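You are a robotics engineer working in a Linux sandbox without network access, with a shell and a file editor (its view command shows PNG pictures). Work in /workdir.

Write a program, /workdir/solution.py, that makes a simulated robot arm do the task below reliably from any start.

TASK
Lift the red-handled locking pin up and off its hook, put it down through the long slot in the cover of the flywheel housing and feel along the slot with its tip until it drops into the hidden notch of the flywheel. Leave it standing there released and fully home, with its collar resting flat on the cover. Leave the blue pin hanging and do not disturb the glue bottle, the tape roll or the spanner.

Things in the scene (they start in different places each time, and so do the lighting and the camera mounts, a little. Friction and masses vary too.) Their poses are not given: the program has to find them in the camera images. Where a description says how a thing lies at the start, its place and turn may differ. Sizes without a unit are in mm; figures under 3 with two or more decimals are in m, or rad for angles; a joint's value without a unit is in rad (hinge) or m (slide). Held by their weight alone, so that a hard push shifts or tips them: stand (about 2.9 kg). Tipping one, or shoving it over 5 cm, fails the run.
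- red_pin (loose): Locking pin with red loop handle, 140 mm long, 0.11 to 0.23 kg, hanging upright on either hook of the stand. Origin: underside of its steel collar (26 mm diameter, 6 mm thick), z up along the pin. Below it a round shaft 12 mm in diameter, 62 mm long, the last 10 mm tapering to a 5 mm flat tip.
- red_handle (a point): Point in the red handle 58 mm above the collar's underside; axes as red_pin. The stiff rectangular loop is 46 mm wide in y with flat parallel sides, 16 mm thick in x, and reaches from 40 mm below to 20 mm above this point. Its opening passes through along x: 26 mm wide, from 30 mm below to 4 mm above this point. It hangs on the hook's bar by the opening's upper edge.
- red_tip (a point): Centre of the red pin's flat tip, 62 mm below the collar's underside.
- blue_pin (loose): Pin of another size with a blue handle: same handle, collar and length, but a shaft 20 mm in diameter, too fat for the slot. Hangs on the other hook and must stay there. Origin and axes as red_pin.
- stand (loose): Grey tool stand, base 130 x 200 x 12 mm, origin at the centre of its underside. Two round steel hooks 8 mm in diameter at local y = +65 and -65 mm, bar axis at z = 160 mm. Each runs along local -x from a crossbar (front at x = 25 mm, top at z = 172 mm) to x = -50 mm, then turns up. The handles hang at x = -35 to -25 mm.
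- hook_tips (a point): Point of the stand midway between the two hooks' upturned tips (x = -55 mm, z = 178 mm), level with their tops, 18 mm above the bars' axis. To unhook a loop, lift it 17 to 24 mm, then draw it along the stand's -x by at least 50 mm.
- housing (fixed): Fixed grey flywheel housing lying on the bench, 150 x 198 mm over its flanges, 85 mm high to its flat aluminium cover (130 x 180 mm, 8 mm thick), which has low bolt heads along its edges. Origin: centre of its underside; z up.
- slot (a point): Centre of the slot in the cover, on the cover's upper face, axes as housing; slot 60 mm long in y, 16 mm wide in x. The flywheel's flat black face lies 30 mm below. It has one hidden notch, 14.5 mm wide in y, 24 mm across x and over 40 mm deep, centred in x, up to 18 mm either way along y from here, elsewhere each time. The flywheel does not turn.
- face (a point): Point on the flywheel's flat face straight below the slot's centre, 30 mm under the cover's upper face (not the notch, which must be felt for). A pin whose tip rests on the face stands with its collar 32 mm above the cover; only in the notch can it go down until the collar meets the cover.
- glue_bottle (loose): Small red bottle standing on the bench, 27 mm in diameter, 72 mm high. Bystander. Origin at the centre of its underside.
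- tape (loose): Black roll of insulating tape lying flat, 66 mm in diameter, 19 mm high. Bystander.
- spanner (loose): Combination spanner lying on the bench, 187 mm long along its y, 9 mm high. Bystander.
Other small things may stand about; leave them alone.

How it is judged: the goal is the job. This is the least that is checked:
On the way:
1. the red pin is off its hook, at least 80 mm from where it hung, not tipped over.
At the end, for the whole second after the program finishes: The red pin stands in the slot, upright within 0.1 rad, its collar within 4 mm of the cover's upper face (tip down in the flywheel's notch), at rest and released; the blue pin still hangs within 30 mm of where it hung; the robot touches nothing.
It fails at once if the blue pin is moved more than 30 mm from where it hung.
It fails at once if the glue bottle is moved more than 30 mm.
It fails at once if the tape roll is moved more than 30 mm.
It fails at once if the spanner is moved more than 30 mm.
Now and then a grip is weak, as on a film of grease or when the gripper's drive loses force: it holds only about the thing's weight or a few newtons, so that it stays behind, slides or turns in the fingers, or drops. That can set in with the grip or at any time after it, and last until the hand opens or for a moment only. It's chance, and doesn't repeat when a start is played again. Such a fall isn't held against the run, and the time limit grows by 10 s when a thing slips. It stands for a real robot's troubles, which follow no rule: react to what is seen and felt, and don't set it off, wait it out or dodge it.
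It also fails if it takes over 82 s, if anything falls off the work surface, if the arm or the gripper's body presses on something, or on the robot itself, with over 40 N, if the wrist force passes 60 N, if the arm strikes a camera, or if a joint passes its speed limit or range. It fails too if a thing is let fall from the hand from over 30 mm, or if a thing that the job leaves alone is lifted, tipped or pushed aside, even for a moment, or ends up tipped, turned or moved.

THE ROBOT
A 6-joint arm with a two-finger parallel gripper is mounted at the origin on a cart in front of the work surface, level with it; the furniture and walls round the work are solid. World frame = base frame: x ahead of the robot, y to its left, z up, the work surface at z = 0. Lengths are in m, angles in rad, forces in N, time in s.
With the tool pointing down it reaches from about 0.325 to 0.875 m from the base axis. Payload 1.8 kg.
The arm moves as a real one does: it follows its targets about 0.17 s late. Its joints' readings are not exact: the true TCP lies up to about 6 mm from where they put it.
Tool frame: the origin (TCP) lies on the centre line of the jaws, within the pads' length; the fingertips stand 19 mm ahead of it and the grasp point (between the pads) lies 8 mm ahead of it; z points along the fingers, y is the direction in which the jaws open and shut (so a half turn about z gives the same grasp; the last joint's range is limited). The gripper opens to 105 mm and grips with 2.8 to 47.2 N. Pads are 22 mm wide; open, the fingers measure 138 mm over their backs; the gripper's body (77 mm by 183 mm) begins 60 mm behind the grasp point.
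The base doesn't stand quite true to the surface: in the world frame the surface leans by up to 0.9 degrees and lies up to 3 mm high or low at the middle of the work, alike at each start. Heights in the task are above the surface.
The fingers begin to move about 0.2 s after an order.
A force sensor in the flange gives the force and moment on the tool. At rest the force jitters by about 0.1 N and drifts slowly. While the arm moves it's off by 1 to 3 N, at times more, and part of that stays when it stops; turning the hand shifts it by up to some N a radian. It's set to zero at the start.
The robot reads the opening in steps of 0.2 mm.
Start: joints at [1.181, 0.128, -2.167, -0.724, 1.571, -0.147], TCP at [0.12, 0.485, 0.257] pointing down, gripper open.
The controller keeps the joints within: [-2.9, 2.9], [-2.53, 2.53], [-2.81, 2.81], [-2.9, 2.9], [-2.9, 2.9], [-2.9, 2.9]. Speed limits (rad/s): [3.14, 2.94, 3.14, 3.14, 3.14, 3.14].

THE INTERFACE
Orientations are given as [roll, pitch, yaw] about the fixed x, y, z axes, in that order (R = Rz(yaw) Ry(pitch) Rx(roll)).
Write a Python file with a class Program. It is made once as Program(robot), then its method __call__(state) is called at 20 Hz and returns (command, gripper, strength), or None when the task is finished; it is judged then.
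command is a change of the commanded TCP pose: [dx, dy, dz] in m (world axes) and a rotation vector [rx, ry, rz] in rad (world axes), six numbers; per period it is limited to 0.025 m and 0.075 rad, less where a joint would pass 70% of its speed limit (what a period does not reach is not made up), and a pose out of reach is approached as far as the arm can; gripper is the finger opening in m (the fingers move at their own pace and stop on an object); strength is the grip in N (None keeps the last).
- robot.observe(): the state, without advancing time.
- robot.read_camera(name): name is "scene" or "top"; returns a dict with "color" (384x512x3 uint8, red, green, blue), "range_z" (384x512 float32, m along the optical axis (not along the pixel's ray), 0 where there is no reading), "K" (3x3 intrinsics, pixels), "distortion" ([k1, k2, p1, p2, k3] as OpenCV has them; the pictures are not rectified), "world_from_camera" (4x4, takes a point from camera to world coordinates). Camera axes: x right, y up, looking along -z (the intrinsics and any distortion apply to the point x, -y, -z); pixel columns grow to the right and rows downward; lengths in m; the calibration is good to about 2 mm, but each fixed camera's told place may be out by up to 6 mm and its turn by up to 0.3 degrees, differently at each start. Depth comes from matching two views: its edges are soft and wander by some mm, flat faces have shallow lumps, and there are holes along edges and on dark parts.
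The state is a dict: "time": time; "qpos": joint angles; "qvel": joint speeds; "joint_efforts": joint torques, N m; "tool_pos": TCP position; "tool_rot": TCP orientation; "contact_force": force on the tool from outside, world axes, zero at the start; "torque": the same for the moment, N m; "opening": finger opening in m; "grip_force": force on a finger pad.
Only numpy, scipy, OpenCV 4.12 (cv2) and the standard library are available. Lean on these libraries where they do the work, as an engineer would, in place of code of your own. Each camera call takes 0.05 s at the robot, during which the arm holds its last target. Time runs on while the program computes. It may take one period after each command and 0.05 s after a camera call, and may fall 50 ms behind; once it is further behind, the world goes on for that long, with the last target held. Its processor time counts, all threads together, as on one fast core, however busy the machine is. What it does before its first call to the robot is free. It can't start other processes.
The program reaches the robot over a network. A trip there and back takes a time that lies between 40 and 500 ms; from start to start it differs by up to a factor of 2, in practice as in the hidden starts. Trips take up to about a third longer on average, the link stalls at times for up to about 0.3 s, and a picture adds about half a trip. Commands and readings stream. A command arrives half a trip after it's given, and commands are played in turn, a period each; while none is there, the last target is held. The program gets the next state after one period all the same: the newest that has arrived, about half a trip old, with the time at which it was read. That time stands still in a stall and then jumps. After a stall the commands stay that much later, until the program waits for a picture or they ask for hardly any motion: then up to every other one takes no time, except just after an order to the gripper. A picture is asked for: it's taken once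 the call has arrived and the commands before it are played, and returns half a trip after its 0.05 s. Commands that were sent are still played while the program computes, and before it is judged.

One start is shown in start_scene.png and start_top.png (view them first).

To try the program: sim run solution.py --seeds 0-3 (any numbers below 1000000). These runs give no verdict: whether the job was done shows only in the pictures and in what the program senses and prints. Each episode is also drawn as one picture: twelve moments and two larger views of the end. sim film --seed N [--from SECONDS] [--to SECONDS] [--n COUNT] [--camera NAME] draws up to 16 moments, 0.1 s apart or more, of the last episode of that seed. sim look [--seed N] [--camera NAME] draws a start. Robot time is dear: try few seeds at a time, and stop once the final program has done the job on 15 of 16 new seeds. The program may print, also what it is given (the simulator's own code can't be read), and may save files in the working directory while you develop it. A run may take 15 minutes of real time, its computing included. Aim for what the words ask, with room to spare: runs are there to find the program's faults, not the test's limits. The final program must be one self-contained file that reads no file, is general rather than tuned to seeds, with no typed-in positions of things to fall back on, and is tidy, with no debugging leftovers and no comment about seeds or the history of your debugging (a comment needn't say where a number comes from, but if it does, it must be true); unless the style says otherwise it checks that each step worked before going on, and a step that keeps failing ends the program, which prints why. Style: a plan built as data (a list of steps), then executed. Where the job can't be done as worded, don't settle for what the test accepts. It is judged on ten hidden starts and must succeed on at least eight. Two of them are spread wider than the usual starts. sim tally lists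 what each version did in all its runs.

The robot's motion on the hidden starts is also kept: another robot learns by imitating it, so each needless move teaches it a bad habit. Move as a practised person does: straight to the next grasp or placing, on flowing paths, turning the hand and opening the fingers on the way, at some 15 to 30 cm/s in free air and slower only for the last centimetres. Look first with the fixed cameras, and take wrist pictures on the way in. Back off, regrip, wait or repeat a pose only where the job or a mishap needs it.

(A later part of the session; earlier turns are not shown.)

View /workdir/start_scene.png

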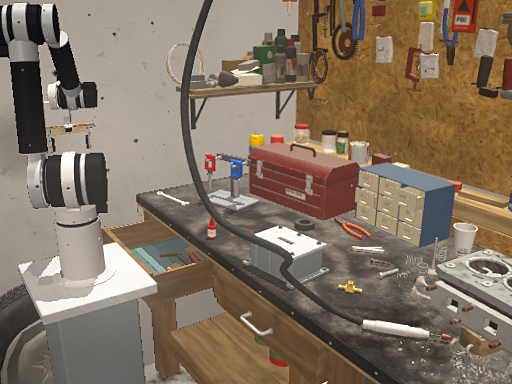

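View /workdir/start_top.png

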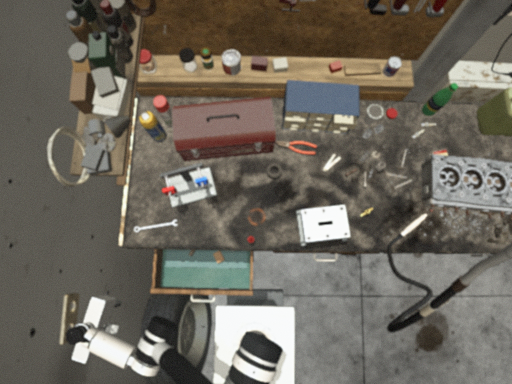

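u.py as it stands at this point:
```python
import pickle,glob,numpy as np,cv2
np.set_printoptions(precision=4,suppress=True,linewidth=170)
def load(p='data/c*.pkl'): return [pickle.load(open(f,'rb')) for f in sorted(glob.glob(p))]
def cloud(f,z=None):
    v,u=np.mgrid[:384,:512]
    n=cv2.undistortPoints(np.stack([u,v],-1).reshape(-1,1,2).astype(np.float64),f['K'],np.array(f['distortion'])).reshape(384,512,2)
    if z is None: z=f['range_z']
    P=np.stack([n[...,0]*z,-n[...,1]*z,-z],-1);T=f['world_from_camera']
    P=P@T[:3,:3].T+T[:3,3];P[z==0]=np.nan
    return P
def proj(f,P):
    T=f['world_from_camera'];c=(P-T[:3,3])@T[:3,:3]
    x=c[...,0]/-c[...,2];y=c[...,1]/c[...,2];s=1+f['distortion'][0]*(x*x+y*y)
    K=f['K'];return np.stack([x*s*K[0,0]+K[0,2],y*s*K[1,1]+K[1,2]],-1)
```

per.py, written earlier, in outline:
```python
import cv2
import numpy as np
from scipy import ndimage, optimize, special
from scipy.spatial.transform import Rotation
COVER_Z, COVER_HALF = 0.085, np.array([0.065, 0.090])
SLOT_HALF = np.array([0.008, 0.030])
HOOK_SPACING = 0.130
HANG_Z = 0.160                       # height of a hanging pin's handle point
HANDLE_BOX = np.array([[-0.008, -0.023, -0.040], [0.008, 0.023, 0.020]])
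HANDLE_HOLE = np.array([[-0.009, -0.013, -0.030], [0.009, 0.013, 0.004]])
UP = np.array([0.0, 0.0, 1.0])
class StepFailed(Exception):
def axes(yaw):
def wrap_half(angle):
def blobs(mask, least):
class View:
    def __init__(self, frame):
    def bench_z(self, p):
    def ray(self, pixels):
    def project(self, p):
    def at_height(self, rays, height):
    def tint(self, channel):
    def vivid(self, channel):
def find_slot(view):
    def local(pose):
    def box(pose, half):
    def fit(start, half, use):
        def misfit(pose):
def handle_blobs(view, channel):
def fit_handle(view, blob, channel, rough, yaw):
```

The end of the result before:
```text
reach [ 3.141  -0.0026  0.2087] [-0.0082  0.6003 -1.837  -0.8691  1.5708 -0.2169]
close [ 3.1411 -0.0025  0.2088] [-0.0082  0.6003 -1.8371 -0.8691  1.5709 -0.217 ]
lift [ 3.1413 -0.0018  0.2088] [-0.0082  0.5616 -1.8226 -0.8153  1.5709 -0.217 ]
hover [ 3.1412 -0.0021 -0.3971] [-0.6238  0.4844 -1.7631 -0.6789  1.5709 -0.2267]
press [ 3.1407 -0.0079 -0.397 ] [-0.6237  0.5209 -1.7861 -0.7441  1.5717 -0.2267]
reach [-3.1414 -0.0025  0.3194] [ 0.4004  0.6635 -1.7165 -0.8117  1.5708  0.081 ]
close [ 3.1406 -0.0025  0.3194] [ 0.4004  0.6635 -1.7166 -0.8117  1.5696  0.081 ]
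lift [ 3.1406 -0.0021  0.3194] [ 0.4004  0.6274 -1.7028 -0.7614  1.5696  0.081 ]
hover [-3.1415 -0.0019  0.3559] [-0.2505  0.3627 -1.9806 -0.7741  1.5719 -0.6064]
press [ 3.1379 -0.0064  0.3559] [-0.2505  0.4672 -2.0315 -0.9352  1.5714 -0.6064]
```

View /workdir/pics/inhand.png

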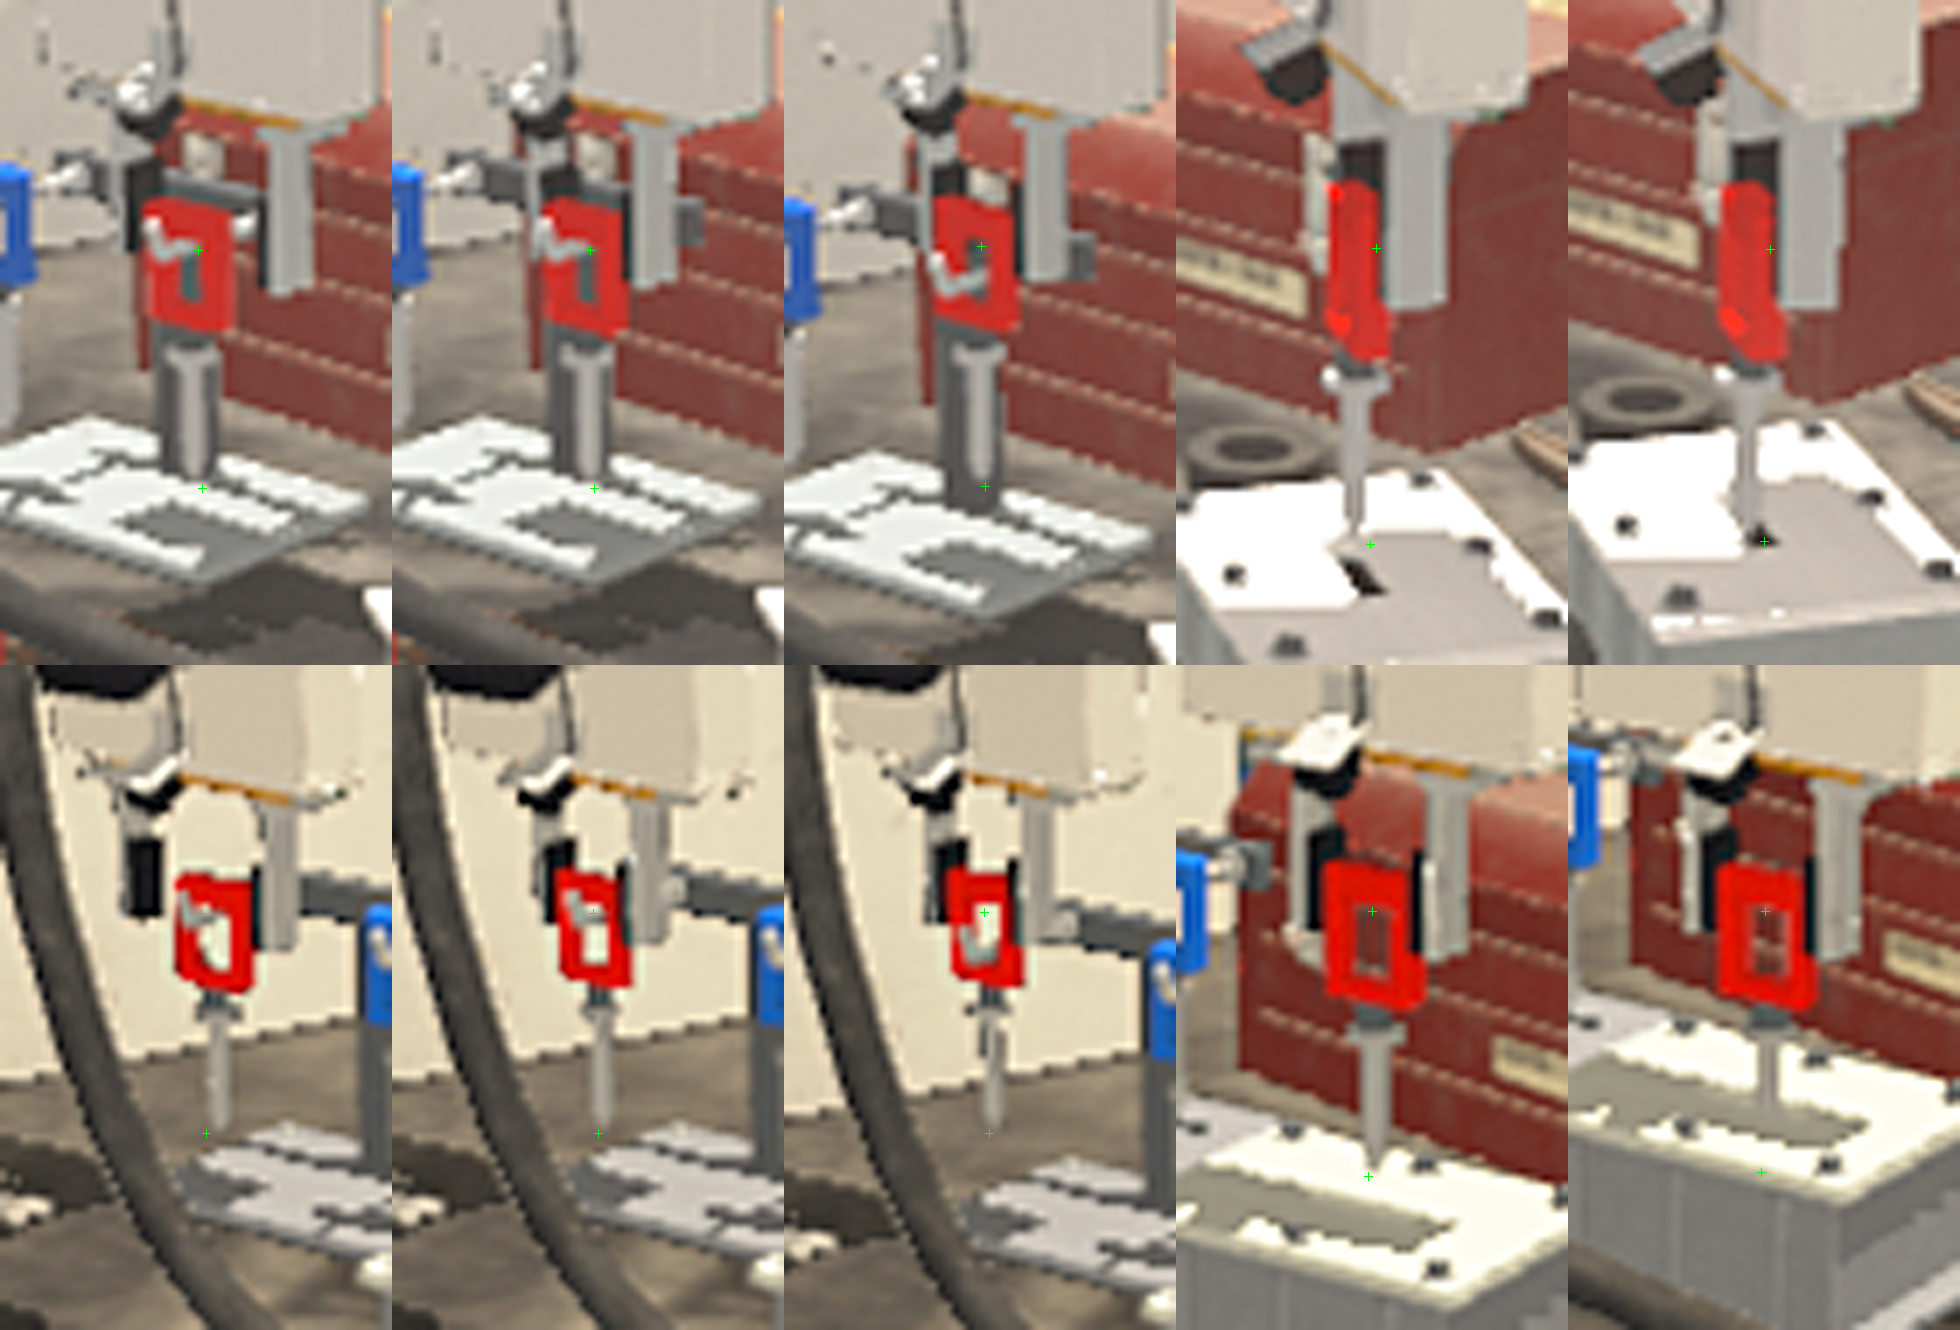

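```bash
cd /workdir; cat > p2.py <<'E'
from u import *
from per import *
L=[(f,st) for log,pics in load('data/e*.pkl') for tag,c,f,st in pics if c=='top']
cols=[]
for f,st in L:
    v=View(f);p=st['tool_pos'];u0,v0=np.round(v.project(p+UP*.12)).astype(int)-[40,40]
    a=cv2.resize(f['color'][v0:v0+80,u0:u0+80,::-1],None,fx=6,fy=6,interpolation=cv2.INTER_CUBIC)
    q=(v.points-p)@np.array([*axes(st['tool_rot'][2]),UP]).T
    h=np.nan_to_num(q[v0:v0+80,u0:u0+80,2],nan=-9)
    cm=lambda h:cv2.applyColorMap(np.uint8(np.clip(h/.3,0,1)*255),cv2.COLORMAP_TURBO)
    b=cm(h);b[h==-9]=0
    im=np.zeros((480,480,3),np.uint8);im2=im.copy();m=(abs(q[...,:2])<.12).all(-1)&(q[...,2]>0)
    for w in q[m]:
        c=cm(np.array([[w[2]]]))[0,0].tolist()
        cv2.circle(im,(int(240-w[1]*2000),int(240-w[0]*2000)),2,c,-1)
        if abs(w[0])<.03:cv2.circle(im2,(int(240-w[1]*2000),int(480-w[2]*2000)),1,c,-1)
    cv2.rectangle(im,(57,163),(423,317),(255,255,255))
    m=(abs(q[...,0])<.025)&(abs(abs(q[...,1])-.07)<.012);print(np.nanpercentile(q[m][:,2],[10,25,50,75]))
    cols.append(np.vstack([a,cv2.resize(b,None,fx=6,fy=6,interpolation=0),im,im2]))
cv2.imwrite('pics/hand.png',np.hstack(cols))
E
python3 p2.py
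```

View /workdir/pics/hand.png

```text
[-0.3328  0.1191  0.1539  0.157 ]
[-0.1439  0.091   0.1533  0.1571]
[-0.0108  0.1193  0.1543  0.1567]
[-0.1448 -0.1318  0.1504  0.1541]
```

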